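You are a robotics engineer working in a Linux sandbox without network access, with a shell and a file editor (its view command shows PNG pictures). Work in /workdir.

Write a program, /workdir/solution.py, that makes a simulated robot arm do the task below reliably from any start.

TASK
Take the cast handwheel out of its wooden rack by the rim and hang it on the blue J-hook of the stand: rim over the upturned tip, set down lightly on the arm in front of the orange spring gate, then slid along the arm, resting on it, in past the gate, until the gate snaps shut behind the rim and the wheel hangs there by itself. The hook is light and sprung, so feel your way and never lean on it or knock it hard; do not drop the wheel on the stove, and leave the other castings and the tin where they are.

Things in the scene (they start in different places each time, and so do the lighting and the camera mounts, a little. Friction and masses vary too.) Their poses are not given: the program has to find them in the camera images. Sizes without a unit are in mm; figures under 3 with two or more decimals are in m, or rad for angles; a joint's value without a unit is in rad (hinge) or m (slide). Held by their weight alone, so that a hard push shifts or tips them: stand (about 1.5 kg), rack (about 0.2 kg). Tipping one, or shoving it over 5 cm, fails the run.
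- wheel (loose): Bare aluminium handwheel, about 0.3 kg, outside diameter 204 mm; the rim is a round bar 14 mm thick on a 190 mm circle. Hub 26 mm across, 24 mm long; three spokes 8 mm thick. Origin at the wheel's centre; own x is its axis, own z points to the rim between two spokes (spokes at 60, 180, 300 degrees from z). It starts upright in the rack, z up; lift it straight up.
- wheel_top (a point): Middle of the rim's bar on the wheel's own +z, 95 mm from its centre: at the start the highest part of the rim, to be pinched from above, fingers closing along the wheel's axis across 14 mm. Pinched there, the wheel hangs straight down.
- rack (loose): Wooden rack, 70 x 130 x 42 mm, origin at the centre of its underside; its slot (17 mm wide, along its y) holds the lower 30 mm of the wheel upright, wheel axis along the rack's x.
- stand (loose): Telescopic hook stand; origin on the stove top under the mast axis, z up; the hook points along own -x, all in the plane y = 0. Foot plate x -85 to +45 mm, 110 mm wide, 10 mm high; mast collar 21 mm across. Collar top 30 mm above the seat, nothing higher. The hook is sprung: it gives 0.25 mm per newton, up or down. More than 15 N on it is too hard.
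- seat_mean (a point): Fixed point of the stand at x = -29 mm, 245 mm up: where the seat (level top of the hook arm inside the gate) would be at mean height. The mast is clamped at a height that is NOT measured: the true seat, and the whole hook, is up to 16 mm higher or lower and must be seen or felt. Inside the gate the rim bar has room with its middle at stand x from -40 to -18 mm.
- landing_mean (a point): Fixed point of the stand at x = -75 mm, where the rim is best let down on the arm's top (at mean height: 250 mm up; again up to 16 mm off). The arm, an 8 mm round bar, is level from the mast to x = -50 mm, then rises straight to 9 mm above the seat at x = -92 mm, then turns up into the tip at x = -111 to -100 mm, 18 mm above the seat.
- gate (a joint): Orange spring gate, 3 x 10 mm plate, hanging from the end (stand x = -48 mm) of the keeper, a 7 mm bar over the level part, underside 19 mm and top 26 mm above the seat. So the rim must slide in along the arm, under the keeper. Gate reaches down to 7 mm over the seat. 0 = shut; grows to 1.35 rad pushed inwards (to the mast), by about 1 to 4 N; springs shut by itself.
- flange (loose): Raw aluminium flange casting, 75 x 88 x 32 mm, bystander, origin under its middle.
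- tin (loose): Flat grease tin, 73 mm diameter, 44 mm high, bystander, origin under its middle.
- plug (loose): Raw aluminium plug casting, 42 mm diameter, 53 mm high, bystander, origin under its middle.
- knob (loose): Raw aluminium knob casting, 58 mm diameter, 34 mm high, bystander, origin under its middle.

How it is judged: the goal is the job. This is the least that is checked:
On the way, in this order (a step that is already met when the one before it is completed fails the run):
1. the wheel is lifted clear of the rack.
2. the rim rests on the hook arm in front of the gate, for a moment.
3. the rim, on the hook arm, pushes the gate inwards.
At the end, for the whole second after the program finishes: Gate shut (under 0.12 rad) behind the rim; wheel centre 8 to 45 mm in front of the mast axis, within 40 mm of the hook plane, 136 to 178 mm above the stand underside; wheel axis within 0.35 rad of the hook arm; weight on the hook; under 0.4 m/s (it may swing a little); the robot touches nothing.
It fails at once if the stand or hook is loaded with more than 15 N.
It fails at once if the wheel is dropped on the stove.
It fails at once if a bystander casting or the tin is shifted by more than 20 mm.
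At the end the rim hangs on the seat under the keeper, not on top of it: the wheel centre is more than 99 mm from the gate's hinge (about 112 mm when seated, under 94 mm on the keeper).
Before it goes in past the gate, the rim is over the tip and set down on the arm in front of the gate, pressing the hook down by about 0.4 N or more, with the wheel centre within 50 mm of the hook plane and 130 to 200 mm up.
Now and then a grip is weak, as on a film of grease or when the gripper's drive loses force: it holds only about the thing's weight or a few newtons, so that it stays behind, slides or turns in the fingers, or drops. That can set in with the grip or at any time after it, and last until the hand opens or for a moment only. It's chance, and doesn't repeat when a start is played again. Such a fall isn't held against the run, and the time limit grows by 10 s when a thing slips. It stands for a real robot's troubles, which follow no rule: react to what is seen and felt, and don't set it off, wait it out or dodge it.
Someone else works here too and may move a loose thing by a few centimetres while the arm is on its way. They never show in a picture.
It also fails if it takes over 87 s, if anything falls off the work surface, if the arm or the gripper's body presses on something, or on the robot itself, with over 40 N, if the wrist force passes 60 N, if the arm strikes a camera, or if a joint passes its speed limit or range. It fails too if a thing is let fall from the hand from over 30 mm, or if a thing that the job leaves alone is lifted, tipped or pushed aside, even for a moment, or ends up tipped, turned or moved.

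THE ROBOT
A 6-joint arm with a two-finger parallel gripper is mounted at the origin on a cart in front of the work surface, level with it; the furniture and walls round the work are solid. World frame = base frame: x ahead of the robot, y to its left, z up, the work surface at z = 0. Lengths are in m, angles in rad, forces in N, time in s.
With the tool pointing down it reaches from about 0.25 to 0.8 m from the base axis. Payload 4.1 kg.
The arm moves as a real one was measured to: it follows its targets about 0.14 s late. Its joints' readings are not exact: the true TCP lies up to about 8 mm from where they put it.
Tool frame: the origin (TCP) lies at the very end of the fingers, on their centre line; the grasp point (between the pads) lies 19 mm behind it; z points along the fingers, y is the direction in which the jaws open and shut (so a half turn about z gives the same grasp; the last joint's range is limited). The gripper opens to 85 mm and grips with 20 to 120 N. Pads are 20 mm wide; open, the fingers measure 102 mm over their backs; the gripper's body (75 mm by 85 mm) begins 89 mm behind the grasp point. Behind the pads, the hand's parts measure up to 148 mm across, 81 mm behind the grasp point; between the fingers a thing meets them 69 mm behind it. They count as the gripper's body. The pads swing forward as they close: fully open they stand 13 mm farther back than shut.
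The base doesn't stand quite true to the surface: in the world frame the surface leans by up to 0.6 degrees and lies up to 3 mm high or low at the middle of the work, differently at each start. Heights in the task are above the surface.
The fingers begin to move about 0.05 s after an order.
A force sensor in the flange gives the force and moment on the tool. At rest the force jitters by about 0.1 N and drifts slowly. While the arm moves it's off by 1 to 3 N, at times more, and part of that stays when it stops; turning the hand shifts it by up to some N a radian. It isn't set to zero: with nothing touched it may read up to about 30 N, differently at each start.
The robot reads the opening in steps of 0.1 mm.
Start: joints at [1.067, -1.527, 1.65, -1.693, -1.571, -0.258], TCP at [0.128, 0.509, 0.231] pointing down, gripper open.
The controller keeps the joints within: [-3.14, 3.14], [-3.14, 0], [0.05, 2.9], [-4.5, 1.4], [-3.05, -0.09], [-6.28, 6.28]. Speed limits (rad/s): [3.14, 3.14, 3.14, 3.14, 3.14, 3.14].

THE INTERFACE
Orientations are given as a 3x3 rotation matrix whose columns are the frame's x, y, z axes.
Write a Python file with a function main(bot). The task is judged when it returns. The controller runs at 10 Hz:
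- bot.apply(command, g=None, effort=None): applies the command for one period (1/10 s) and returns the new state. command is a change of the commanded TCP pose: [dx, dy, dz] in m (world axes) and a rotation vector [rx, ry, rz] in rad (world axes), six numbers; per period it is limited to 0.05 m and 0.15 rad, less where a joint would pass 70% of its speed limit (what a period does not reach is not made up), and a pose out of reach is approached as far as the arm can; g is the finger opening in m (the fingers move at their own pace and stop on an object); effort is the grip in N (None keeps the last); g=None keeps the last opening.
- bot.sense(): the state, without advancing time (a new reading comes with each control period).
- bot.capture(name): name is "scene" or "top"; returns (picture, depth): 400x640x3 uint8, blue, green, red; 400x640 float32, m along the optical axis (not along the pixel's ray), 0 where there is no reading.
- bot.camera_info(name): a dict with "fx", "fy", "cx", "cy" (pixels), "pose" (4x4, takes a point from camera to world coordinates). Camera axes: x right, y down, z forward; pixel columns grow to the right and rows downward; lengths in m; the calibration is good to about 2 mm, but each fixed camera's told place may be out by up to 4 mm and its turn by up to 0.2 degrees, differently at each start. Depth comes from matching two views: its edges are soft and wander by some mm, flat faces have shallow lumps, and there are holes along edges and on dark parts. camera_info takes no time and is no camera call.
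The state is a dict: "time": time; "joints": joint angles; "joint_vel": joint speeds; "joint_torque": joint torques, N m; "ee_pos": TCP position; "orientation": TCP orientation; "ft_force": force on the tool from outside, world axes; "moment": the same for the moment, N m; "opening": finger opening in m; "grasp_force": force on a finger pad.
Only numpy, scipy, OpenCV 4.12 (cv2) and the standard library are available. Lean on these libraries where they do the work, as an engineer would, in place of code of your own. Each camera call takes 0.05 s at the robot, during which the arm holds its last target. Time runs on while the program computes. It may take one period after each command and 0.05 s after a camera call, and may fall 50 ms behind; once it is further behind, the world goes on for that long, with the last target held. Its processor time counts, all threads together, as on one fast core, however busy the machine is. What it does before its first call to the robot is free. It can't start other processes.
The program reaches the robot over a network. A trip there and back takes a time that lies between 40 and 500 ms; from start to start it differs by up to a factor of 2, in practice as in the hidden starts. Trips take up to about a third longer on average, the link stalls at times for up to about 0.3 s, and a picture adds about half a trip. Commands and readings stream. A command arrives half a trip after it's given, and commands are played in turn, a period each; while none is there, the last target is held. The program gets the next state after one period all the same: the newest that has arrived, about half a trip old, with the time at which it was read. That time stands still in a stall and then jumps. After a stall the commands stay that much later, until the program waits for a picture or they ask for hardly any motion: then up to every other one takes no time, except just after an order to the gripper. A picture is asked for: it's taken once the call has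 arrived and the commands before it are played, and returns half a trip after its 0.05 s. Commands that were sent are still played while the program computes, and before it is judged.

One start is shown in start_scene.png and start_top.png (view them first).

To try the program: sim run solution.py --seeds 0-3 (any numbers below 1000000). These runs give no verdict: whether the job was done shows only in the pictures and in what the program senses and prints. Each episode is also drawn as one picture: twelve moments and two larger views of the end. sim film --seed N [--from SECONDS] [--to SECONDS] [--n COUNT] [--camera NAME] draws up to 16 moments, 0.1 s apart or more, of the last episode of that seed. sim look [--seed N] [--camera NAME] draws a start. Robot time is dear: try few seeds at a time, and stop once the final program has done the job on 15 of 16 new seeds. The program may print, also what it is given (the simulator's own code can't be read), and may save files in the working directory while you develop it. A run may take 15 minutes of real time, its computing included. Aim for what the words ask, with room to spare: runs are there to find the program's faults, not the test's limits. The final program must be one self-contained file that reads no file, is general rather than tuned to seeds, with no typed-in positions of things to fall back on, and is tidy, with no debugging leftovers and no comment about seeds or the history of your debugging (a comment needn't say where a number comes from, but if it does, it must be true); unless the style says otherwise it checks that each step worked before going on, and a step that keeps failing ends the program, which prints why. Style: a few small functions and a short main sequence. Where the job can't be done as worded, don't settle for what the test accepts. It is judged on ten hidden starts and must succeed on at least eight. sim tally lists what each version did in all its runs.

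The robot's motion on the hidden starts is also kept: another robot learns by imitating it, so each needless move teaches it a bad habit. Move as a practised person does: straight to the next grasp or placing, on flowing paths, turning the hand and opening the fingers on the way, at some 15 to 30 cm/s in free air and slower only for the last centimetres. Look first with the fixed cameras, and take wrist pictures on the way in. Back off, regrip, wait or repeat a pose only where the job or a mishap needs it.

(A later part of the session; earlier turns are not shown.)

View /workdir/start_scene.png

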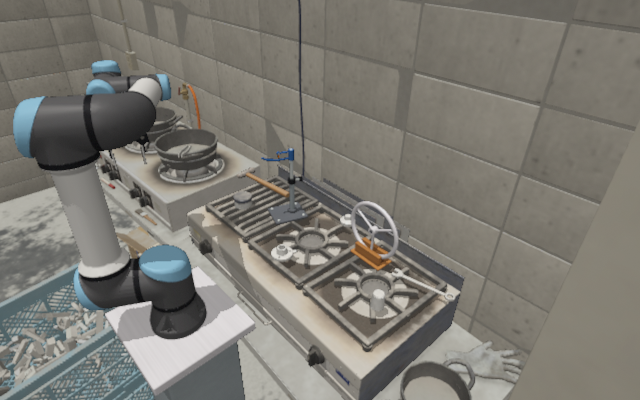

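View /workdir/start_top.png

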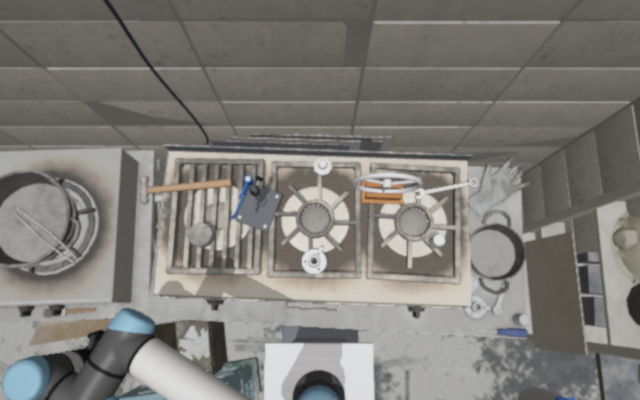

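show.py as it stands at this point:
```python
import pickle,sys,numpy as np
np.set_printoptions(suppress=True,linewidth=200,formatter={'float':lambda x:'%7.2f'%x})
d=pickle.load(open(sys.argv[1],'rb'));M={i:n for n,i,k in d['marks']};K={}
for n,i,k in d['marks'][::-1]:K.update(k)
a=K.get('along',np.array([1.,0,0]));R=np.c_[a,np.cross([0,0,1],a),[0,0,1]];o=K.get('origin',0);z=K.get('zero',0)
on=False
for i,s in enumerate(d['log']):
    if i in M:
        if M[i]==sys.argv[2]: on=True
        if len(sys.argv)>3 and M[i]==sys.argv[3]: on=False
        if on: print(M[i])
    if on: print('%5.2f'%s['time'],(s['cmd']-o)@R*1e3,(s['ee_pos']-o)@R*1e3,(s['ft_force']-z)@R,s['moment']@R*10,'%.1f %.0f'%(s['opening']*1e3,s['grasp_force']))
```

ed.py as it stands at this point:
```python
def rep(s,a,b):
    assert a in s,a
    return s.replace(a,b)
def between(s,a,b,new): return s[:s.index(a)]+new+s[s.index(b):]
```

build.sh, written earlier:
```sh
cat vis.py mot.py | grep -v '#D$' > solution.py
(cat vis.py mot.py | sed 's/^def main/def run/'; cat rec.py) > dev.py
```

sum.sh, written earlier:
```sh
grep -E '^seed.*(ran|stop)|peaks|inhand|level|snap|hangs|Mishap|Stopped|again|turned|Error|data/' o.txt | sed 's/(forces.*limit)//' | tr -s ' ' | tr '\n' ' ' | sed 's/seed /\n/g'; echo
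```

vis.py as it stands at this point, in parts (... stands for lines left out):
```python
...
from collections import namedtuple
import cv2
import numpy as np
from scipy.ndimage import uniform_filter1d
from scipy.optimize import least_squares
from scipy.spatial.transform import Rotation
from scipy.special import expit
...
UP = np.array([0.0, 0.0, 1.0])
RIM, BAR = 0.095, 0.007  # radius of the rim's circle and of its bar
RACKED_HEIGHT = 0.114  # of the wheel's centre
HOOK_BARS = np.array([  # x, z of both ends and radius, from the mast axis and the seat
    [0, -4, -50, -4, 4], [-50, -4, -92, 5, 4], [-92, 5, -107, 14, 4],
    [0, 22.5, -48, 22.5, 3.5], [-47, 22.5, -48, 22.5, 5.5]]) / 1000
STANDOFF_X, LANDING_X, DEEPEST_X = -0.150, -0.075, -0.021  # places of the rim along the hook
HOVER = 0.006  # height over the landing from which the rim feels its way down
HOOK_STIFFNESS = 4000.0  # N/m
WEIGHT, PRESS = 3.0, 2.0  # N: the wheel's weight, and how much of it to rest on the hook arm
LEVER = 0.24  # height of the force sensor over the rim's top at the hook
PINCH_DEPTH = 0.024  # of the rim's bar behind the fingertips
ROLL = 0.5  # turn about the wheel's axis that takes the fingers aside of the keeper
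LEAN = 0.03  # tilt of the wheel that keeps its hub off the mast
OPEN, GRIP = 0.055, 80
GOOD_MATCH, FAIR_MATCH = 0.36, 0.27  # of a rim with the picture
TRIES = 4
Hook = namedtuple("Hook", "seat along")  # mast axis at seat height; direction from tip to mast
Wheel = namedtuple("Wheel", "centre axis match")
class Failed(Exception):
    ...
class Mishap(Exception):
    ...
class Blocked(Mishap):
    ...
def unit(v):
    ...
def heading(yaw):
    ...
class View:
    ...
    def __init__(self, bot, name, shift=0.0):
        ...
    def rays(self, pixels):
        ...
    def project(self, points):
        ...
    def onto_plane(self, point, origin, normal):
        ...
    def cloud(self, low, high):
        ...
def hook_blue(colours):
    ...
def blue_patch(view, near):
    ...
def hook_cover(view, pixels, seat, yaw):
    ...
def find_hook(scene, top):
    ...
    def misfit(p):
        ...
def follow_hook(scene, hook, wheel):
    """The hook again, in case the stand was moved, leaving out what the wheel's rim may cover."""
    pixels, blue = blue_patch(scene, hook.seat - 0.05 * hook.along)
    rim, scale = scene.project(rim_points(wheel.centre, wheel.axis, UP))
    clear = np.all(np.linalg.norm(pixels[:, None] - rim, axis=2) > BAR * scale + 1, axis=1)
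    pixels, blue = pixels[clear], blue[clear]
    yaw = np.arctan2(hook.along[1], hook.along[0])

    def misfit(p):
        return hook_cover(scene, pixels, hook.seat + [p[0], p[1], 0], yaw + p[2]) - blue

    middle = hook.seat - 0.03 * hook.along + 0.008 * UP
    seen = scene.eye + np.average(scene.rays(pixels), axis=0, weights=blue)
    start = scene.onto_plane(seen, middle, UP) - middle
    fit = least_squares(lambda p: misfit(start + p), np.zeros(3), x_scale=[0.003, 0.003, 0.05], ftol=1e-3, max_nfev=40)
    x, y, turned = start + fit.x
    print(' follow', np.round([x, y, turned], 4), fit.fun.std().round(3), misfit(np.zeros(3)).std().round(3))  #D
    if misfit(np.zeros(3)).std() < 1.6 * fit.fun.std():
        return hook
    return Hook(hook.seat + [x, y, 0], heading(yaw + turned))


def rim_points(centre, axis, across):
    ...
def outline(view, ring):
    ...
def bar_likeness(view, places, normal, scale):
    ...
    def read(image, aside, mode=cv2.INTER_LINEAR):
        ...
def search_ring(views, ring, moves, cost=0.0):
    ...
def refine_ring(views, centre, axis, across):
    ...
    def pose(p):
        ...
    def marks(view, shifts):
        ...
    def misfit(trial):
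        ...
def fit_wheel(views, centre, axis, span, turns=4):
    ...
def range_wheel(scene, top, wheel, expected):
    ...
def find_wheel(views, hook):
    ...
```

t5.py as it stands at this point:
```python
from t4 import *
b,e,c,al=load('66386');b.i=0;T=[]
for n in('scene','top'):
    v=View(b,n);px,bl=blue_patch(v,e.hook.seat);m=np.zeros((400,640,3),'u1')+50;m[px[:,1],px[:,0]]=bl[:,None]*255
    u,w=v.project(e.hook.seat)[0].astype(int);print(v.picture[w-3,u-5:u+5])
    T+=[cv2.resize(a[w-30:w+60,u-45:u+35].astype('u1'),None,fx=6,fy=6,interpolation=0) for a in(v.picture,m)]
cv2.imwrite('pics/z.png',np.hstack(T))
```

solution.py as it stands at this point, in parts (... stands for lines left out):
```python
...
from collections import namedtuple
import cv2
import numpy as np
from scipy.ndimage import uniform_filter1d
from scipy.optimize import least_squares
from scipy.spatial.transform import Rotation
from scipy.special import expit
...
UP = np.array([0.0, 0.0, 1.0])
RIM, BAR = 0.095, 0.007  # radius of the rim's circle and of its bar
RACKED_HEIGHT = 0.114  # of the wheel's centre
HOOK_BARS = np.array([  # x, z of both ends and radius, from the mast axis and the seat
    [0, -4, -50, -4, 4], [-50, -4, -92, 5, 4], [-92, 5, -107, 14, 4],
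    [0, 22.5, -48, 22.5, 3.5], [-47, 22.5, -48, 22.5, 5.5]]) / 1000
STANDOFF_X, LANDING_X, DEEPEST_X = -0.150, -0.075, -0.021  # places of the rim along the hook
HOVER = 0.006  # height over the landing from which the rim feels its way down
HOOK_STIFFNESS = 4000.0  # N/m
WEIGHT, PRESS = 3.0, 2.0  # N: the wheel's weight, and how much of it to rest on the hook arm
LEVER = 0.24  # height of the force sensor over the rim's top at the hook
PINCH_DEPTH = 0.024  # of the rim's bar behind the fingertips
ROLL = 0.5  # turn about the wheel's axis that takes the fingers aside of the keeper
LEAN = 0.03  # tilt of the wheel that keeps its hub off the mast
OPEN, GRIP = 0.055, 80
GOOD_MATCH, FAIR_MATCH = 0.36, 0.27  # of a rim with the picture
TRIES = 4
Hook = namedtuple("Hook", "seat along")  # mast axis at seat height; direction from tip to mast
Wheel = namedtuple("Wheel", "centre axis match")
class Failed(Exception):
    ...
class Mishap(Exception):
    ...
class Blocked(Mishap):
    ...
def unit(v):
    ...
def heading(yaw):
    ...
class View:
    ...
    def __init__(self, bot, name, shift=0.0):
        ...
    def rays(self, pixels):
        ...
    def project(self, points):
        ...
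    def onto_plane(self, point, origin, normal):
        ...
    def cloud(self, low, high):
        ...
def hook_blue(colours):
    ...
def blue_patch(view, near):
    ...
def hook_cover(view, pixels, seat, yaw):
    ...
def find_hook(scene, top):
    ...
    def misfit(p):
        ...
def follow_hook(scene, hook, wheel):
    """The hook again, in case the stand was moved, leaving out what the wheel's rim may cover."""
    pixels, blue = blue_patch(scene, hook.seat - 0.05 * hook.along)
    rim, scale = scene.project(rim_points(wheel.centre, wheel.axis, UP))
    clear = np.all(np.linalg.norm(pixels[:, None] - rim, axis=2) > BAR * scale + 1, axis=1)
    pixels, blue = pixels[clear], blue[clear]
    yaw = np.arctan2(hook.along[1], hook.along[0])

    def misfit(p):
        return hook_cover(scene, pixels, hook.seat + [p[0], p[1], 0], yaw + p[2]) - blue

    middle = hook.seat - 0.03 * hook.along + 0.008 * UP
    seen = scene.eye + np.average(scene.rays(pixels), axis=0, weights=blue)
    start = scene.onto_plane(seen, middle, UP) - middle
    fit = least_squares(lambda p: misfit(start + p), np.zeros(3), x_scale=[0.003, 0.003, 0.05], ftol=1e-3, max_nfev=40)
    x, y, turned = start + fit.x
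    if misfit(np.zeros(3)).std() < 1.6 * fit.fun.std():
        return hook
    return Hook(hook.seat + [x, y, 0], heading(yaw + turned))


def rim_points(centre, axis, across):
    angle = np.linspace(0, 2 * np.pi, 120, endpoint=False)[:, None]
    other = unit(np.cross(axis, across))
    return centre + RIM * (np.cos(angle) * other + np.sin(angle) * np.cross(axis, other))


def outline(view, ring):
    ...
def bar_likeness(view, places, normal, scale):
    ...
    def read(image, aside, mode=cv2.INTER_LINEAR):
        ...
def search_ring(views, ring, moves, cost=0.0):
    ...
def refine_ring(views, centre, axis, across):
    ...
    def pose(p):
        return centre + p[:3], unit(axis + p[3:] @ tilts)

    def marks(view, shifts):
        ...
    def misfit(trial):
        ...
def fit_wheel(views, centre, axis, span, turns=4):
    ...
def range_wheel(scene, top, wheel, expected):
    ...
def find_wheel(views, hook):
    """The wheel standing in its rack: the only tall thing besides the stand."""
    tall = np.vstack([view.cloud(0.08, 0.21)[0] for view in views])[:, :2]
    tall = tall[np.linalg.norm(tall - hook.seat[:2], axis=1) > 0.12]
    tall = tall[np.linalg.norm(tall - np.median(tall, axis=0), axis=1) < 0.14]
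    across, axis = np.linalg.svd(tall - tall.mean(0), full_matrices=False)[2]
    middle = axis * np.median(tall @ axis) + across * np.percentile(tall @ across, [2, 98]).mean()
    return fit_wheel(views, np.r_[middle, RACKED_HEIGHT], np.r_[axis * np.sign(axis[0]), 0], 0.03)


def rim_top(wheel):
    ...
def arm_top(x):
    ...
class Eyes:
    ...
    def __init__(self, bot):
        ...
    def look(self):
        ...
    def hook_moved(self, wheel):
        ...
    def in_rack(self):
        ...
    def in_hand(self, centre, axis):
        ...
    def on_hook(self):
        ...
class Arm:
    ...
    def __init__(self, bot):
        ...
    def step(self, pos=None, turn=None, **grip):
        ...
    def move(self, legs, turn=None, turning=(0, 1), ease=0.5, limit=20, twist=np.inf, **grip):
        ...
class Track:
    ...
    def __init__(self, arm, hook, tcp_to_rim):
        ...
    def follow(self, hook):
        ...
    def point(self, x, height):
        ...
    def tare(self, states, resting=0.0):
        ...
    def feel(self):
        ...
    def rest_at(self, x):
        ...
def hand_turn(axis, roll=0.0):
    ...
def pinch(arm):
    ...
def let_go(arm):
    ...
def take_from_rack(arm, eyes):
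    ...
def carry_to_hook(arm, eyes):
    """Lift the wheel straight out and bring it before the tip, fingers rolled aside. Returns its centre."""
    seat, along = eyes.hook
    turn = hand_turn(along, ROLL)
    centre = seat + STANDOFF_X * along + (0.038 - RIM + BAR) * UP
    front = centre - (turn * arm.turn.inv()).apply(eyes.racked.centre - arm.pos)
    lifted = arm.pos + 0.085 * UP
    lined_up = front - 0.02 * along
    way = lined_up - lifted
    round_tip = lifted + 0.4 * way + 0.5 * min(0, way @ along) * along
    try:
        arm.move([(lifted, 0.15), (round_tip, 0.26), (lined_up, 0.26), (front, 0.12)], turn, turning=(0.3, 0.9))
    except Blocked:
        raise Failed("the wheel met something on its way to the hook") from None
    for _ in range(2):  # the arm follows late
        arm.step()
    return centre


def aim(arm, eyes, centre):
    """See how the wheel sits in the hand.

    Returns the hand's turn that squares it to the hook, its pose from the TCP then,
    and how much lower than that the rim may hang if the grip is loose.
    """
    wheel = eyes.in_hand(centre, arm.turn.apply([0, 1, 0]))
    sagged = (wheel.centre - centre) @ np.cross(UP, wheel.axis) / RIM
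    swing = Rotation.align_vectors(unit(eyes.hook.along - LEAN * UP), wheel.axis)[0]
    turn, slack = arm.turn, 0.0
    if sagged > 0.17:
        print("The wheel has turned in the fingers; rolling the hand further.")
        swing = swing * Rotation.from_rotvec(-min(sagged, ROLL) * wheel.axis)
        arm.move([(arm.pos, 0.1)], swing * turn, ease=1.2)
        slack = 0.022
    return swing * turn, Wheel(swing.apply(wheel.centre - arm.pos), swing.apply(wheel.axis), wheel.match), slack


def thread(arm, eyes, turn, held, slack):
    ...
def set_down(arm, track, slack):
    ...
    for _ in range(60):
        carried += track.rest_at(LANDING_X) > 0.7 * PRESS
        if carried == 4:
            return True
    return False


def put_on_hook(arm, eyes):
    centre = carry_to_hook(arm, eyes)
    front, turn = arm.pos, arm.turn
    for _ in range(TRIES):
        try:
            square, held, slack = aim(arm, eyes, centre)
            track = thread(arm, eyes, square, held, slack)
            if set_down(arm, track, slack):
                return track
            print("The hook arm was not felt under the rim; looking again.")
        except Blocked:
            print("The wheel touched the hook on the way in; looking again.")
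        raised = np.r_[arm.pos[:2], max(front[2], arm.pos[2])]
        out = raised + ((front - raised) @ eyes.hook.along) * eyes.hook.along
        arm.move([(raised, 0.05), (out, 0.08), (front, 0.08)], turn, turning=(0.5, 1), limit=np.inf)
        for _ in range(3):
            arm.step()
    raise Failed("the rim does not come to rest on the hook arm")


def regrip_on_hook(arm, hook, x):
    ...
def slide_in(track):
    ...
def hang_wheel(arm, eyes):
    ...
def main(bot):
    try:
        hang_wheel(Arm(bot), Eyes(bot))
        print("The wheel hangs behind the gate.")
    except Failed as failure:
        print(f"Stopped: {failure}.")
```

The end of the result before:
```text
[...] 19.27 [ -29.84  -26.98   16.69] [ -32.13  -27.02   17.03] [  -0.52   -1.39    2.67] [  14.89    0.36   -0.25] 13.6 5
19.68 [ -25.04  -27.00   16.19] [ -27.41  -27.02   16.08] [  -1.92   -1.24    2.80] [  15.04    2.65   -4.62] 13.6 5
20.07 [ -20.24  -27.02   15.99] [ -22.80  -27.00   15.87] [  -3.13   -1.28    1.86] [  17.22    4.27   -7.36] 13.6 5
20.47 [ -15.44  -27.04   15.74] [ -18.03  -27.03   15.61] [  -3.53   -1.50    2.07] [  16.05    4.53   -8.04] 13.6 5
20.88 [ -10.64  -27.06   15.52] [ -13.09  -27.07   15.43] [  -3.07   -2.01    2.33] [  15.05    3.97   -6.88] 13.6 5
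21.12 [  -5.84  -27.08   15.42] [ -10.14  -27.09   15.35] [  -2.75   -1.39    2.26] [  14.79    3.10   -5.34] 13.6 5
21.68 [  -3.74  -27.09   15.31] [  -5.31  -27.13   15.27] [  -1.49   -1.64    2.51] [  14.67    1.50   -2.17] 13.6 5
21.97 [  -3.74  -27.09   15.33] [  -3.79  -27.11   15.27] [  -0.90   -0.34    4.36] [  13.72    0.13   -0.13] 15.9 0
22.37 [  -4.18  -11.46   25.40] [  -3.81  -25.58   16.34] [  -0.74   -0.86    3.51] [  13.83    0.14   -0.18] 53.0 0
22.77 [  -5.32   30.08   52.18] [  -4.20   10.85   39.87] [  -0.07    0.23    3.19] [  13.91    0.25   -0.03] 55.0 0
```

```bash
cd /workdir; python3 show.py data/r_27100.pkl lift slide | awk '$1>13.6 && $1<15.4' | cut -c1-125
python3 - <<'E'
from ed import *
s=open('vis.py').read()
s=between(s,"    start = scene.onto_plane(seen","    print(' follow'",'''    guess = scene.onto_plane(seen, middle, UP) - middle
    starts = [guess + [dx, dy, 0] for dx in (-0.012, 0, 0.012) for dy in (-0.012, 0, 0.012)]
    start = min(starts, key=lambda p: misfit(p).std())
    fit = least_squares(lambda p: misfit(start + p), np.zeros(3), x_scale=[0.003, 0.003, 0.05], ftol=1e-3, max_nfev=40)
    x, y, turned = start + fit.x
''')
s=rep(s,"    tall = tall[np.linalg.norm(tall - np.median",'''    if len(tall) < 20:
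        raise Failed("no wheel is seen standing in the rack")
    tall = tall[np.linalg.norm(tall - np.median''')
open('vis.py','w').write(s)
s=open('mot.py').read()
s=rep(s,"Returns its centre.","Returns its pose.")
s=rep(s,"    front = centre - (turn * arm.turn.inv()).apply(","    swing = turn * arm.turn.inv()\n    front = centre - swing.apply(")
s=rep(s,"    return centre\n","    return eyes.racked._replace(centre=centre, axis=swing.apply(eyes.racked.axis))\n")
s=rep(s,"aim(arm, eyes, centre)","aim(arm, eyes, expected)")
s=rep(s,"centre = carry_to_hook","expected = carry_to_hook")
s=rep(s,"in_hand(centre, arm.turn.apply([0, 1, 0]))","in_hand(expected.centre, expected.axis)")
s=rep(s,"(wheel.centre - centre)","(wheel.centre - expected.centre)")
s=rep(s,"except Failed as failure","except (Failed, Mishap) as failure")
s=rep(s,'''def put_on_hook(arm, eyes):
''','''def put_on_hook(arm, eyes):
    """Carry the wheel over and rest it on the landing, backing out for a new look if that fails."""
''')
s=rep(s,'''    x = None
''','''    """Do the job; after a mishap, go on from wherever the wheel is then seen."""
    x = None  # the rim's place along the hook, once it hangs there
''')
s=rep(s,'''-0.032):
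            return
''','''-0.032):
            return x
''')
s=rep(s,"        hang_wheel(Arm","        x = hang_wheel(Arm")
s=rep(s,'print("The wheel hangs behind the gate.")','print(f"The wheel hangs behind the gate, its rim {-1000 * x:.0f} mm from the mast axis.")')
open('mot.py','w').write(s)
E
sh build.sh
(cat dev.py; cat <<'E'
_s=slide_in;_n=[0]
def slide_in(t):
    _n[0]+=1
    if _n[0]==1: raise Mishap('injected')
    return _s(t)
E
) > f.py; sim run f.py --seeds 25 > o.txt; sh sum.sh; sed -n '/^def rim_top/,$p' solution.py; grep -n 'REC\|#D' solution.py; awk 'length>120' solution.py
```

```text
14.09 [-136.55    2.19   32.76] [-138.04    2.49   32.11] [  -0.23   -0.21    0.13] [  14.42   -1.81   -0.33] 9.5 82
14.20 [-132.01    1.66   33.63] [-137.52    2.44   32.19] [  -0.21    0.11    0.05] [  14.43   -1.38   -0.52] 9.5 82
14.30 [-124.36    0.88   34.91] [-135.27    2.18   32.60] [  -0.17    0.70    0.26] [  14.50   -1.07   -0.40] 9.5 82
14.39 [-115.13    0.26   35.94] [-131.19    1.74   33.27] [  -0.31    0.27   -0.20] [  14.68   -0.00   -0.73] 9.5 82
14.49 [-106.12    0.00   36.35] [-124.16    1.10   34.34] [  -0.27    0.45   -0.22] [  14.33    0.59   -0.65] 9.5 82
14.60 [ -97.29    0.00   36.36] [-114.91    0.52   35.25] [  -0.66    0.77    0.67] [  14.36    1.26   -0.58] 9.5 82
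14.69 [ -88.45    0.00   36.36] [-107.06    0.19   35.67] [  -6.43   -0.17    4.59] [   7.57   15.88   -9.64] 9.5 88
14.80 [-107.06    0.19   35.67] [ -97.55    0.17   35.73] [  -2.82    0.96    0.19] [  14.61   10.48   -5.18] 9.5 85
14.89 [-107.51    0.19   35.67] [ -96.30    0.16   35.37] [   2.11    0.77   -1.05] [  17.58    1.44    0.75] 9.5 83
15.00 [-109.41    0.19   35.67] [-104.10    0.31   35.23] [  -0.41   -0.16    0.83] [  14.06    4.73   -1.52] 9.5 82
15.10 [-112.80    0.19   35.67] [-107.34    0.34   35.30] [   0.27    0.46    0.66] [  14.43    3.35   -0.68] 9.5 82
15.19 [-117.69    0.19   35.67] [-109.72    0.32   35.24] [   0.28    0.63    0.32] [  14.48    3.12   -0.64] 9.5 82
15.29 [-123.76    0.36   35.42] [-113.23    0.32   35.18] [   0.16    0.89    0.49] [  14.24    2.82   -0.46] 9.5 82

25: ran (24.13 s, 0.79 s of it while the program computed)  peaks : {'wrist_N': 3.41, 'joint_speed': 0.23}  inhand [ 1.9 7.3 -7.3] [-0. 0.002 0.017]  level -0.0014  Mishap: injected.  hangs -0.0677 [-0.0702 0.0032]  snap -0.0343 peak 2.37  hangs -0.0281 [-0.0292 0.0008]  The wheel hangs behind the gate, its rim 28 mm from the mast axis.  data/r_79741.pkl 
def rim_top(wheel):
    """The underside of the rim's highest part, by which it hangs."""
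    return wheel.centre + RIM * unit(UP - wheel.axis * wheel.axis[2]) - BAR * UP


def arm_top(x):
    """Height of the hook arm's top over the seat."""
    return max(0.0, (-0.050 - x) * 9 / 42)


class Eyes:
    """Where hook and wheel are. The arm often hides them from above, so later looks lean on the scene camera."""

    def __init__(self, bot):
        self.bot = bot
        scene, top = View(bot, "scene"), View(bot, "top")
        self.hook, self.shift = find_hook(scene, top)
        scene.eye, top.eye = scene.eye + self.shift, top.eye - self.shift
        self.racked = find_wheel([scene, top], self.hook)
        if self.racked.match < GOOD_MATCH:
            raise Failed("no wheel is seen standing in the rack")

    def look(self):
        self.scene = View(self.bot, "scene", self.shift)

    def hook_moved(self, wheel):
        """Whether a new picture shows the hook somewhere else."""
        self.look()
        before, self.hook = self.hook, follow_hook(self.scene, self.hook, wheel)
        return self.hook is not before

    def in_rack(self):
        """Whether the wheel stands in the rack; notes its new place if it was moved."""
        wheel = fit_wheel([self.scene], self.racked.centre, self.racked.axis, 0.066)
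        if wheel.match < GOOD_MATCH:
            return False
        if np.linalg.norm(rim_top(wheel) - rim_top(self.racked)) > 0.005:
            self.racked = wheel
        self.hook = follow_hook(self.scene, self.hook, wheel)
        return True

    def in_hand(self, centre, axis):
        """The wheel held near the given pose, where the rolled hand leaves it in sight of both cameras."""
        self.look()
        top = View(self.bot, "top", -self.shift)
        wheel = fit_wheel([self.scene], centre, axis, 0.048, turns=0)
        if wheel.match < FAIR_MATCH:
            raise Failed("the wheel is not seen in the hand")
        self.hook = follow_hook(self.scene, self.hook, wheel)
        return range_wheel(self.scene, top, wheel, centre)

    def on_hook(self):
        """The rim's place along the hook, or None if the wheel does not hang there."""
        seat, along = self.hook
        hanging = seat - (RIM - BAR) * UP
        wheel = fit_wheel([self.scene], hanging - 0.055 * along, along, 0.054)
        if wheel.match < GOOD_MATCH:
            return None
        seat, along = self.hook = follow_hook(self.scene, self.hook, wheel)
        height = arm_top((rim_top(wheel) - seat) @ along)
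        wheel = wheel._replace(centre=self.scene.onto_plane(wheel.centre, hanging + height * UP, UP))
        return (rim_top(wheel) - seat) @ along


# ---------------------------------------------------------------- moving and feeling

class Arm:
    """The commanded pose and the newest state."""

    def __init__(self, bot):
        self.bot, self.state = bot, bot.sense()
        self.pos, self.turn = self.state["ee_pos"], Rotation.from_matrix(self.state["orientation"])
        self.holding = False

    def step(self, pos=None, turn=None, **grip):
        pos, turn = self.pos if pos is None else pos, self.turn if turn is None else turn
        self.state = self.bot.apply(np.r_[pos - self.pos, (turn * self.turn.inv()).as_rotvec()], **grip)
        self.pos, self.turn = pos, turn
        if self.holding and self.state["opening"] < 0.004:
            raise Mishap("the rim is not between the fingers")
        return self.state

    def move(self, legs, turn=None, turning=(0, 1), ease=0.5, limit=20, twist=np.inf, **grip):
        """Flow through (point, speed) legs, turning over a share of the time.

        Stops if the force changes by more than `limit` or the moment by more than `twist`.
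        """
        points = np.array([self.pos] + [point for point, _ in legs])
        arrivals = np.r_[0, np.cumsum(np.linalg.norm(np.diff(points, axis=0), axis=1) / [speed for _, speed in legs])]
        count = int(np.ceil((arrivals[-1] + ease) * 10))
        times = np.linspace(-ease / 2, arrivals[-1] + ease / 2, count * 10 + 1)
        path = uniform_filter1d([np.interp(times, arrivals, c) for c in points.T], int(ease * 100), mode="nearest").T
        start, before = self.turn, self.bot.sense()
        swing = np.zeros(3) if turn is None else (turn * start.inv()).as_rotvec()
        for i in range(1, count + 1):
            share = np.interp(i / count, turning, (0, 1))
            self.step(path[i * 10], Rotation.from_rotvec(swing * share ** 2 * (3 - 2 * share)) * start, **grip)
            force, moment = (np.linalg.norm(self.state[key] - before[key]) for key in ("ft_force", "moment"))
            if force > limit or moment > twist:
                self.step(self.state["ee_pos"])
                raise Blocked("something is in the way")


class Track:
    """The held rim's way along the hook arm. Heights are over the arm's top as seen."""

    def __init__(self, arm, hook, tcp_to_rim):
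        self.arm, self.tcp_to_rim = arm, tcp_to_rim
        self.x = self.level = self.force = self.moment = 0.0
        self.follow(hook)

    def follow(self, hook):
        self.origin, self.along = hook.seat - self.tcp_to_rim, hook.along

    def point(self, x, height):
        return self.origin + x * self.along + (arm_top(x) + height) * UP

    def tare(self, states, resting=0.0):
        self.force = np.mean([s["ft_force"][2] for s in states]) - resting
        self.moment = np.mean([s["moment"] for s in states], axis=0)

    def feel(self):
        """The rim's place and height, its load on the arm and its push towards the mast."""
        state = self.arm.state
        offset = state["ee_pos"] - self.origin
        x = offset @ self.along
        push = (state["moment"] - self.moment) @ np.cross(UP, self.along) / LEVER  # steadier than the force
        return x, offset[2] - arm_top(x), state["ft_force"][2] - self.force, push

    def rest_at(self, x):
        """One period resting on the arm. Height plus spring travel gives its level however late the reading."""
        self.x = x
        self.arm.step(self.point(x, self.level - PRESS / HOOK_STIFFNESS))
        _, height, load, _ = self.feel()
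        self.level += 0.5 * (height + load / HOOK_STIFFNESS - self.level)
        if abs(self.level) > 0.03:
            raise Mishap("the rim gives way in the fingers")
        return load


def hand_turn(axis, roll=0.0):
    """The hand pointing down with its jaws along a wheel's axis, rolled about that axis."""
    axis = unit(axis * [1, 1, 0])
    return Rotation.from_rotvec(-roll * axis) * Rotation.from_matrix(np.c_[np.cross(UP, axis), axis, -UP])


def pinch(arm):
    for opening in (0.042, 0.03, 0.022, 0.015, 0, 0):
        arm.step(g=opening, effort=GRIP)
    arm.holding = True
    for _ in range(10):
        state = arm.step()
        if state["opening"] < 0.0148 and state["grasp_force"] > 0:
            return
    raise Mishap("the fingers did not close on the rim")


def let_go(arm):
    """Open gently and draw the fingers straight back."""
    arm.holding = False
    for opening in (0.016, 0.022, 0.032):
        arm.step(g=max(opening, arm.state["opening"]))
    arm.move([(arm.pos + arm.turn.apply([0, 0, -0.07]), 0.2)], ease=0.4, g=OPEN)


# ---------------------------------------------------------------- the steps

def take_from_rack(arm, eyes):
    """Pinch the top of the rim, after a last look from just above it."""
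    over = eyes.racked.centre + (RIM + 0.035) * UP
    legs = [(over, 0.22)]
    if np.linalg.norm((over - arm.pos)[:2]) > 0.2:
        high = eyes.hook.seat[2] + 0.08
        legs[:0] = [(np.r_[(arm.pos + share * (over - arm.pos))[:2], high], 0.3) for share in (0.3, 0.85)]
    arm.move(legs, hand_turn(eyes.racked.axis), ease=0.6, g=OPEN)
    eyes.look()
    if not eyes.in_rack():
        raise Failed("the wheel is no longer in the rack")
    grasp = rim_top(eyes.racked) + (BAR - PINCH_DEPTH) * UP
    grasp[2] += 0.6 * (RACKED_HEIGHT - eyes.racked.centre[2])  # the rack's height is surer than the cameras'
    arm.move([(np.r_[grasp[:2], arm.pos[2] - 0.002], 0.15), (grasp, 0.13)],
             hand_turn(eyes.racked.axis), turning=(0, 0.7), ease=0.3, limit=12)
    pinch(arm)


def carry_to_hook(arm, eyes):
    """Lift the wheel straight out and bring it before the tip, fingers rolled aside. Returns its pose."""
    seat, along = eyes.hook
    turn = hand_turn(along, ROLL)
    centre = seat + STANDOFF_X * along + (0.038 - RIM + BAR) * UP
    swing = turn * arm.turn.inv()
    front = centre - swing.apply(eyes.racked.centre - arm.pos)
    lifted = arm.pos + 0.085 * UP
    lined_up = front - 0.02 * along
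    way = lined_up - lifted
    round_tip = lifted + 0.4 * way + 0.5 * min(0, way @ along) * along
    try:
        arm.move([(lifted, 0.15), (round_tip, 0.26), (lined_up, 0.26), (front, 0.12)], turn, turning=(0.3, 0.9))
    except Blocked:
        raise Failed("the wheel met something on its way to the hook") from None
    for _ in range(2):  # the arm follows late
        arm.step()
    return eyes.racked._replace(centre=centre, axis=swing.apply(eyes.racked.axis))


def aim(arm, eyes, expected):
    """See how the wheel sits in the hand.

    Returns the hand's turn that squares it to the hook, its pose from the TCP then,
    and how much lower than that the rim may hang if the grip is loose.
    """
    wheel = eyes.in_hand(expected.centre, expected.axis)
    sagged = (wheel.centre - expected.centre) @ np.cross(UP, wheel.axis) / RIM
    swing = Rotation.align_vectors(unit(eyes.hook.along - LEAN * UP), wheel.axis)[0]
    turn, slack = arm.turn, 0.0
    if sagged > 0.17:
        print("The wheel has turned in the fingers; rolling the hand further.")
        swing = swing * Rotation.from_rotvec(-min(sagged, ROLL) * wheel.axis)
        arm.move([(arm.pos, 0.1)], swing * turn, ease=1.2)
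        slack = 0.022
    return swing * turn, Wheel(swing.apply(wheel.centre - arm.pos), swing.apply(wheel.axis), wheel.match), slack


def thread(arm, eyes, turn, held, slack):
    """Pass the rim over the tip and down to just above the landing, checking that the stand stays put."""
    track = Track(arm, eyes.hook, rim_top(held))
    track.tare([arm.bot.sense()])
    over = track.point(LANDING_X, 0.031 + 0.6 * slack)
    over[2] = max(over[2], arm.pos[2])
    lined_up = over + min(0, (arm.pos - over) @ track.along + 0.02) * track.along
    arm.move([(lined_up, 0.1), (over, 0.09)], turn, turning=(0, 0.7), ease=0.3, limit=4)
    for at_hover in (False, True):
        arm.step()
        if eyes.hook_moved(held._replace(centre=arm.pos + held.centre)):
            track.follow(eyes.hook)
            raised = [np.r_[point[:2], over[2]] for point in (arm.pos, track.point(LANDING_X, 0))]
            arm.move([(point, 0.06) for point in raised], ease=0.3, limit=4)
            at_hover = False
        if not at_hover:
            arm.move([(track.point(LANDING_X, HOVER + slack), 0.04)], ease=0.3, limit=4, twist=0.4)
    return track


def set_down(arm, track, slack):
    """Lower the rim until the hook arm is felt to carry it. Returns whether it does."""
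    states = [arm.step(track.point(LANDING_X, HOVER + slack - 0.0004 * i)) for i in (1, 2, 3)]
    touching = track.feel()[2] > 2 and np.linalg.norm(arm.state["moment"] - track.moment) > 0.15
    if not touching:
        track.tare(states)
    height = HOVER + slack - 0.0012
    while track.feel()[2] < (2.4 if slack else 1.2):  # a loose wheel swings under the hook as its weight is taken
        height = max(height - 0.0005, track.feel()[1] - 0.002)
        if height < -0.022:
            return False
        arm.step(track.point(LANDING_X, height))
    _, height, load, _ = track.feel()
    track.level = height + load / HOOK_STIFFNESS
    carried = 0
    for _ in range(60):
        carried += track.rest_at(LANDING_X) > 0.7 * PRESS
        if carried == 4:
            return True
    return False


def put_on_hook(arm, eyes):
    """Carry the wheel over and rest it on the landing, backing out for a new look if that fails."""
    expected = carry_to_hook(arm, eyes)
    front, turn = arm.pos, arm.turn
    for _ in range(TRIES):
        try:
            square, held, slack = aim(arm, eyes, expected)
            track = thread(arm, eyes, square, held, slack)
            if set_down(arm, track, slack):
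                return track
            print("The hook arm was not felt under the rim; looking again.")
        except Blocked:
            print("The wheel touched the hook on the way in; looking again.")
        raised = np.r_[arm.pos[:2], max(front[2], arm.pos[2])]
        out = raised + ((front - raised) @ eyes.hook.along) * eyes.hook.along
        arm.move([(raised, 0.05), (out, 0.08), (front, 0.08)], turn, turning=(0.5, 1), limit=np.inf)
        for _ in range(3):
            arm.step()
    raise Failed("the rim does not come to rest on the hook arm")


def regrip_on_hook(arm, hook, x):
    """Pinch the rim of the wheel where it hangs short of the seat."""
    turn = hand_turn(hook.along, ROLL)
    back = turn.apply([0, 0, -1])
    track = Track(arm, hook, (RIM - BAR) * UP - (RIM - PINCH_DEPTH) * back)
    grasp = track.point(x, 0)
    arm.move([(grasp + 0.06 * back, 0.12), (grasp, 0.08)], turn, turning=(0, 0.5), ease=0.3, limit=8, g=OPEN)
    track.tare([arm.step() for _ in range(5)][3:], resting=WEIGHT)
    pinch(arm)
    for _ in range(4):
        track.rest_at(x)
    return track


def slide_in(track):
    """Slide along the arm until the gate's resistance has come and gone. Returns whether it has."""
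    end, peak, least, snapped = DEEPEST_X, 0.0, np.inf, False
    while track.x < end:
        track.rest_at(min(track.x + 0.0012, track.feel()[0] + 0.005, end))
        x, _, load, push = track.feel()
        if push > 6.5 or abs(load) > 9:
            for place in np.arange(x, x - 0.004 if x > -0.035 else LANDING_X, -0.002):
                track.rest_at(place)
            raise Mishap("the rim jams on the hook")
        peak = max(peak, push)
        if not snapped and x > -0.046 and peak - push > max(0.35, 0.3 * peak):
            end, snapped = x + 0.007, True
        if snapped:
            least = min(least, push)
            if push > least + 1.2:  # the hub has met the mast
                end = x - 0.001
    for _ in range(2):
        track.rest_at(end)
    return snapped


def hang_wheel(arm, eyes):
    """Do the job; after a mishap, go on from wherever the wheel is then seen."""
    x = None  # the rim's place along the hook, once it hangs there
    for _ in range(TRIES):
        snapped = False
        try:
            if x is None:
                take_from_rack(arm, eyes)
                track = put_on_hook(arm, eyes)
            else:
                track = regrip_on_hook(arm, eyes.hook, x)
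            snapped = slide_in(track)
        except Mishap as mishap:
            print(f"Mishap: {mishap}.")
        let_go(arm)
        eyes.look()
        x = eyes.on_hook()
        if x is None and not eyes.in_rack():
            raise Failed("the wheel has fallen: it is neither on the hook nor in the rack")
        if x is not None and x > (-0.037 if snapped else -0.032):
            return x
    raise Failed(f"the wheel is not behind the gate after {TRIES} tries")


def main(bot):
    try:
        x = hang_wheel(Arm(bot), Eyes(bot))
        print(f"The wheel hangs behind the gate, its rim {-1000 * x:.0f} mm from the mast axis.")
    except (Failed, Mishap) as failure:
        print(f"Stopped: {failure}.")
```

```bash
cd /workdir; sed -i 's/(over, 0.09)\]/(over, 0.075)]/' mot.py; sh build.sh; sim run solution.py --seeds 100-115 > final.txt; sed 's/(forces.*limit)//' final.txt | tr -s ' ' | tr '\n' ' ' | sed 's/seed /\n/g'
```

```text

100: ran (20.1 s, 0.72 s of it while the program computed)  peaks : {'wrist_N': 3.97, 'joint_speed': 0.29}  printed:  The wheel hangs behind the gate, its rim 27 mm from the mast axis. 
101: ran (20.57 s, 0.74 s of it while the program computed)  peaks : {'wrist_N': 3.28, 'joint_speed': 0.3}  printed:  The wheel hangs behind the gate, its rim 26 mm from the mast axis. 
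102: ran (25.63 s, 0.7 s of it while the program computed)  peaks : {'wrist_N': 3.77, 'joint_speed': 0.2}; upsets: ['stand was moved 26 mm at 10.9 s']  printed:  The wheel touched the hook on the way in; looking again.  The wheel hangs behind the gate, its rim 26 mm from the mast axis. 
103: ran (23.82 s, 0.7 s of it while the program computed)  peaks : {'wrist_N': 3.93, 'joint_speed': 0.31}; upsets: ['stand was moved 18 mm at 12.6 s']  printed:  The wheel hangs behind the gate, its rim 27 mm from the mast axis. 
104: ran (20.15 s, 0.78 s of it while the program computed)  peaks : {'wrist_N': 4.4, 'joint_speed': 0.19}  printed:  The wheel hangs behind the gate, its rim 28 mm from the mast axis. 
105: ran (20.28 s, 0.72 s of it while the program computed)  peaks : {'wrist_N': 3.44, 'joint_speed': 0.21}  printed:  The wheel hangs behind the gate, its rim 28 mm from the mast axis. 
106: ran (21.92 s, 0.72 s of it while the program computed)  peaks : {'wrist_N': 3.57, 'joint_speed': 0.3}  printed:  The wheel hangs behind the gate, its rim 27 mm from the mast axis. 
107: ran (20.65 s, 0.72 s of it while the program computed)  peaks : {'wrist_N': 3.04, 'joint_speed': 0.25}  printed:  The wheel hangs behind the gate, its rim 28 mm from the mast axis. 
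108: ran (21.72 s, 0.74 s of it while the program computed)  peaks : {'wrist_N': 4.28, 'joint_speed': 0.25}; upsets: ['stand was moved 27 mm at 10.5 s']  printed:  The wheel hangs behind the gate, its rim 28 mm from the mast axis. 
109: ran (21.27 s, 0.72 s of it while the program computed)  peaks : {'wrist_N': 3.41, 'joint_speed': 0.26}  printed:  The wheel hangs behind the gate, its rim 28 mm from the mast axis. 
110: ran (20.38 s, 0.78 s of it while the program computed)  peaks : {'wrist_N': 3.41, 'joint_speed': 0.27}  printed:  The wheel hangs behind the gate, its rim 27 mm from the mast axis. 
111: ran (20.37 s, 0.77 s of it while the program computed)  peaks : {'wrist_N': 4.42, 'joint_speed': 0.25}  printed:  The wheel hangs behind the gate, its rim 32 mm from the mast axis. 
112: ran (20.12 s, 0.75 s of it while the program computed)  peaks : {'wrist_N': 4.17, 'joint_speed': 0.18}  printed:  The wheel hangs behind the gate, its rim 26 mm from the mast axis. 
113: ran (19.29 s, 0.74 s of it while the program computed)  peaks : {'wrist_N': 4.11, 'joint_speed': 0.25}  printed:  The wheel hangs behind the gate, its rim 30 mm from the mast axis. 
114: ran (19.92 s, 0.76 s of it while the program computed)  peaks : {'wrist_N': 4.6, 'joint_speed': 0.31}  printed:  The wheel hangs behind the gate, its rim 30 mm from the mast axis. 
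115: ran (20.61 s, 0.67 s of it while the program computed)  peaks : {'wrist_N': 3.26, 'joint_speed': 0.35}  printed:  The wheel hangs behind the gate, its rim 27 mm from the mast axis. 
100 drawn, picture: /workdir/pics/film_60_100.png 
101 drawn, picture: /workdir/pics/film_60_101.png 
102 drawn, picture: /workdir/pics/film_60_102.png 
103 drawn, picture: /workdir/pics/film_60_103.png 
104 drawn, picture: /workdir/pics/film_60_104.png 
105 drawn, picture: /workdir/pics/film_60_105.png 
106 drawn, picture: /workdir/pics/film_60_106.png 
107 drawn, picture: /workdir/pics/film_60_107.png 
108 drawn, picture: /workdir/pics/film_60_108.png 
109 drawn, picture: /workdir/pics/film_60_109.png 
110 drawn, picture: /workdir/pics/film_60_110.png 
111 drawn, picture: /workdir/pics/film_60_111.png 
112 drawn, picture: /workdir/pics/film_60_112.png 
113 drawn, picture: /workdir/pics/film_60_113.png 
114 drawn, picture: /workdir/pics/film_60_114.png 
115 drawn, picture: /workdir/pics/film_60_115.png 16 run
```

```bash
cd /workdir; python3 - <<'E'
import cv2,numpy as np
T=[]
for s in range(100,116):
    im=cv2.imread(f'pics/film_60_{s}.png')[675:,600:];f=im.astype(float)
    m=(f[...,0]-f[...,2]>25)&(f[...,1]<.68*f[...,0]);m[:,:230]=0;m[340:]=0;m[:120]=0
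    v,u=[int(np.median(a)) for a in np.nonzero(m)]
    t=cv2.resize(im[v-25:v+75,u-50:u+50],None,fx=5,fy=5,interpolation=cv2.INTER_CUBIC);t=cv2.convertScaleAbs(t,alpha=1.6)
    T.append(cv2.putText(t,str(s),(5,25),0,.9,(0,255,255),2))
cv2.imwrite('pics/z.png',np.vstack([np.hstack(T[i:i+4]) for i in range(0,16,4)]))
E
sim tally | tail -20; sed -n 1,45p solution.py
```

View /workdir/pics/z.png

```text
version 1, grab.py: 8 runs, on seeds 0-7; peak wrist force 0 N, highest fall 0 mm, largest shift of a thing to be left alone 0 mm
version 2, dev.py: 1 runs, on seeds 0; peak wrist force 1 N, highest fall 0 mm, largest shift of a thing to be left alone 0 mm
version 3, dev.py: 1 runs, on seeds 0; peak wrist force 4 N, highest fall 0 mm, largest shift of a thing to be left alone 0 mm
version 4, dev.py: 4 runs, on seeds 1-4; peak wrist force 23 N, highest fall 0 mm, largest shift of a thing to be left alone 0 mm
version 5, dev.py: 3 runs, on seeds 1-3; peak wrist force 4 N, highest fall 0 mm, largest shift of a thing to be left alone 0 mm
version 6, dev.py: 10 runs, on seeds 3-12; peak wrist force 4 N, highest fall 0 mm, largest shift of a thing to be left alone 0 mm
version 7, dev.py: 12 runs, on seeds 11-22; peak wrist force 14 N, highest fall 727 mm, largest shift of a thing to be left alone 970 mm
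version 8, dev.py: 2 runs, on seeds 20-21; peak wrist force 6 N, highest fall 0 mm, largest shift of a thing to be left alone 0 mm
version 9, f.py: 1 runs, on seeds 23; peak wrist force 6 N, highest fall 0 mm, largest shift of a thing to be left alone 0 mm
version 10, f.py: 1 runs, on seeds 24; peak wrist force 4 N, highest fall 0 mm, largest shift of a thing to be left alone 0 mm
version 11, f.py: 1 runs, on seeds 25; peak wrist force 3 N, highest fall 0 mm, largest shift of a thing to be left alone 0 mm
version 12, solution.py as it stands: 16 runs, on seeds 100-115; peak wrist force 5 N, highest fall 0 mm, largest shift of a thing to be left alone 0 mm
"""Take the handwheel out of its rack and hang it on the gated J-hook."""
from collections import namedtuple

import cv2
import numpy as np
from scipy.ndimage import uniform_filter1d
from scipy.optimize import least_squares
from scipy.spatial.transform import Rotation
from scipy.special import expit

cv2.setNumThreads(1)

UP = np.array([0.0, 0.0, 1.0])
RIM, BAR = 0.095, 0.007  # radius of the rim's circle and of its bar
RACKED_HEIGHT = 0.114  # of the wheel's centre
HOOK_BARS = np.array([  # x, z of both ends and radius, from the mast axis and the seat
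    [0, -4, -50, -4, 4], [-50, -4, -92, 5, 4], [-92, 5, -107, 14, 4],
    [0, 22.5, -48, 22.5, 3.5], [-47, 22.5, -48, 22.5, 5.5]]) / 1000
STANDOFF_X, LANDING_X, DEEPEST_X = -0.150, -0.075, -0.021  # places of the rim along the hook
HOVER = 0.006  # height over the landing from which the rim feels its way down
HOOK_STIFFNESS = 4000.0  # N/m
WEIGHT, PRESS = 3.0, 2.0  # N: the wheel's weight, and how much of it to rest on the hook arm
LEVER = 0.24  # height of the force sensor over the rim's top at the hook
PINCH_DEPTH = 0.024  # of the rim's bar behind the fingertips
ROLL = 0.5  # turn about the wheel's axis that takes the fingers aside of the keeper
LEAN = 0.03  # tilt of the wheel that keeps its hub off the mast
OPEN, GRIP = 0.055, 80
GOOD_MATCH, FAIR_MATCH = 0.36, 0.27  # of a rim with the picture
TRIES = 4

Hook = namedtuple("Hook", "seat along")  # mast axis at seat height; direction from tip to mast
Wheel = namedtuple("Wheel", "centre axis match")


class Failed(Exception):
    """The job cannot go on."""


class Mishap(Exception):
    """A step went wrong in a way that letting go and gripping afresh may mend."""


class Blocked(Mishap):
    """A free move met something."""
```

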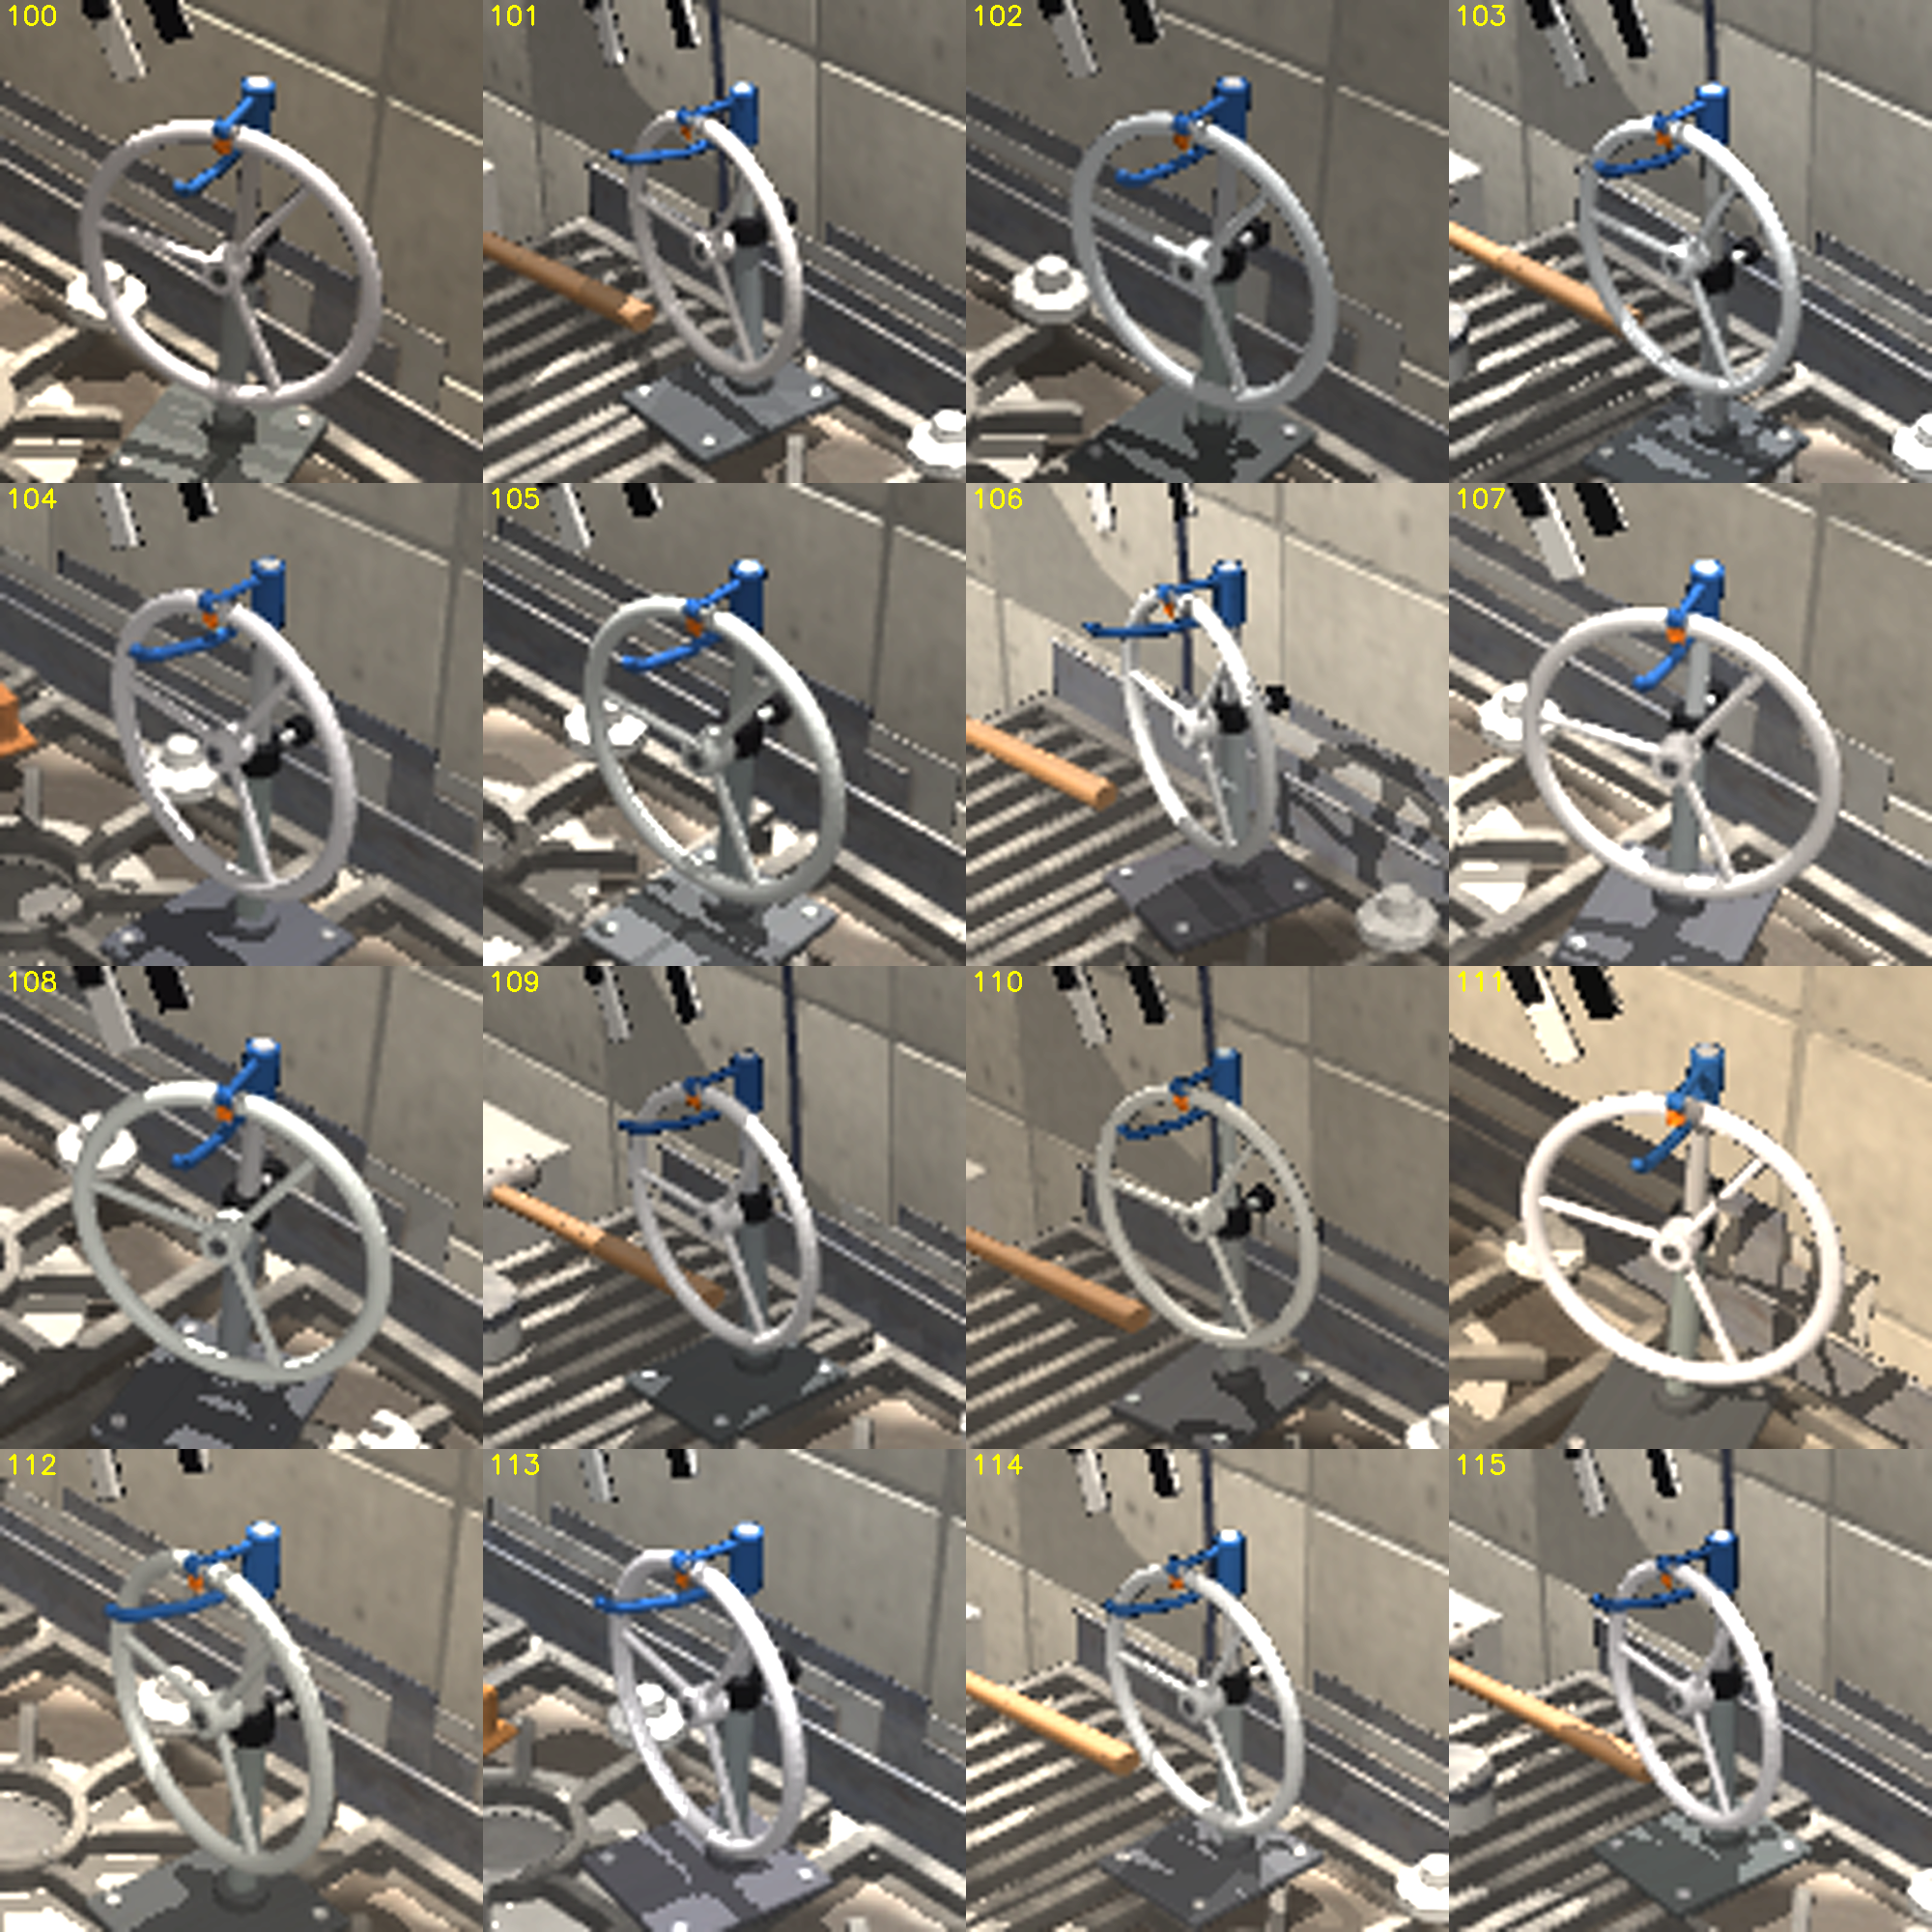

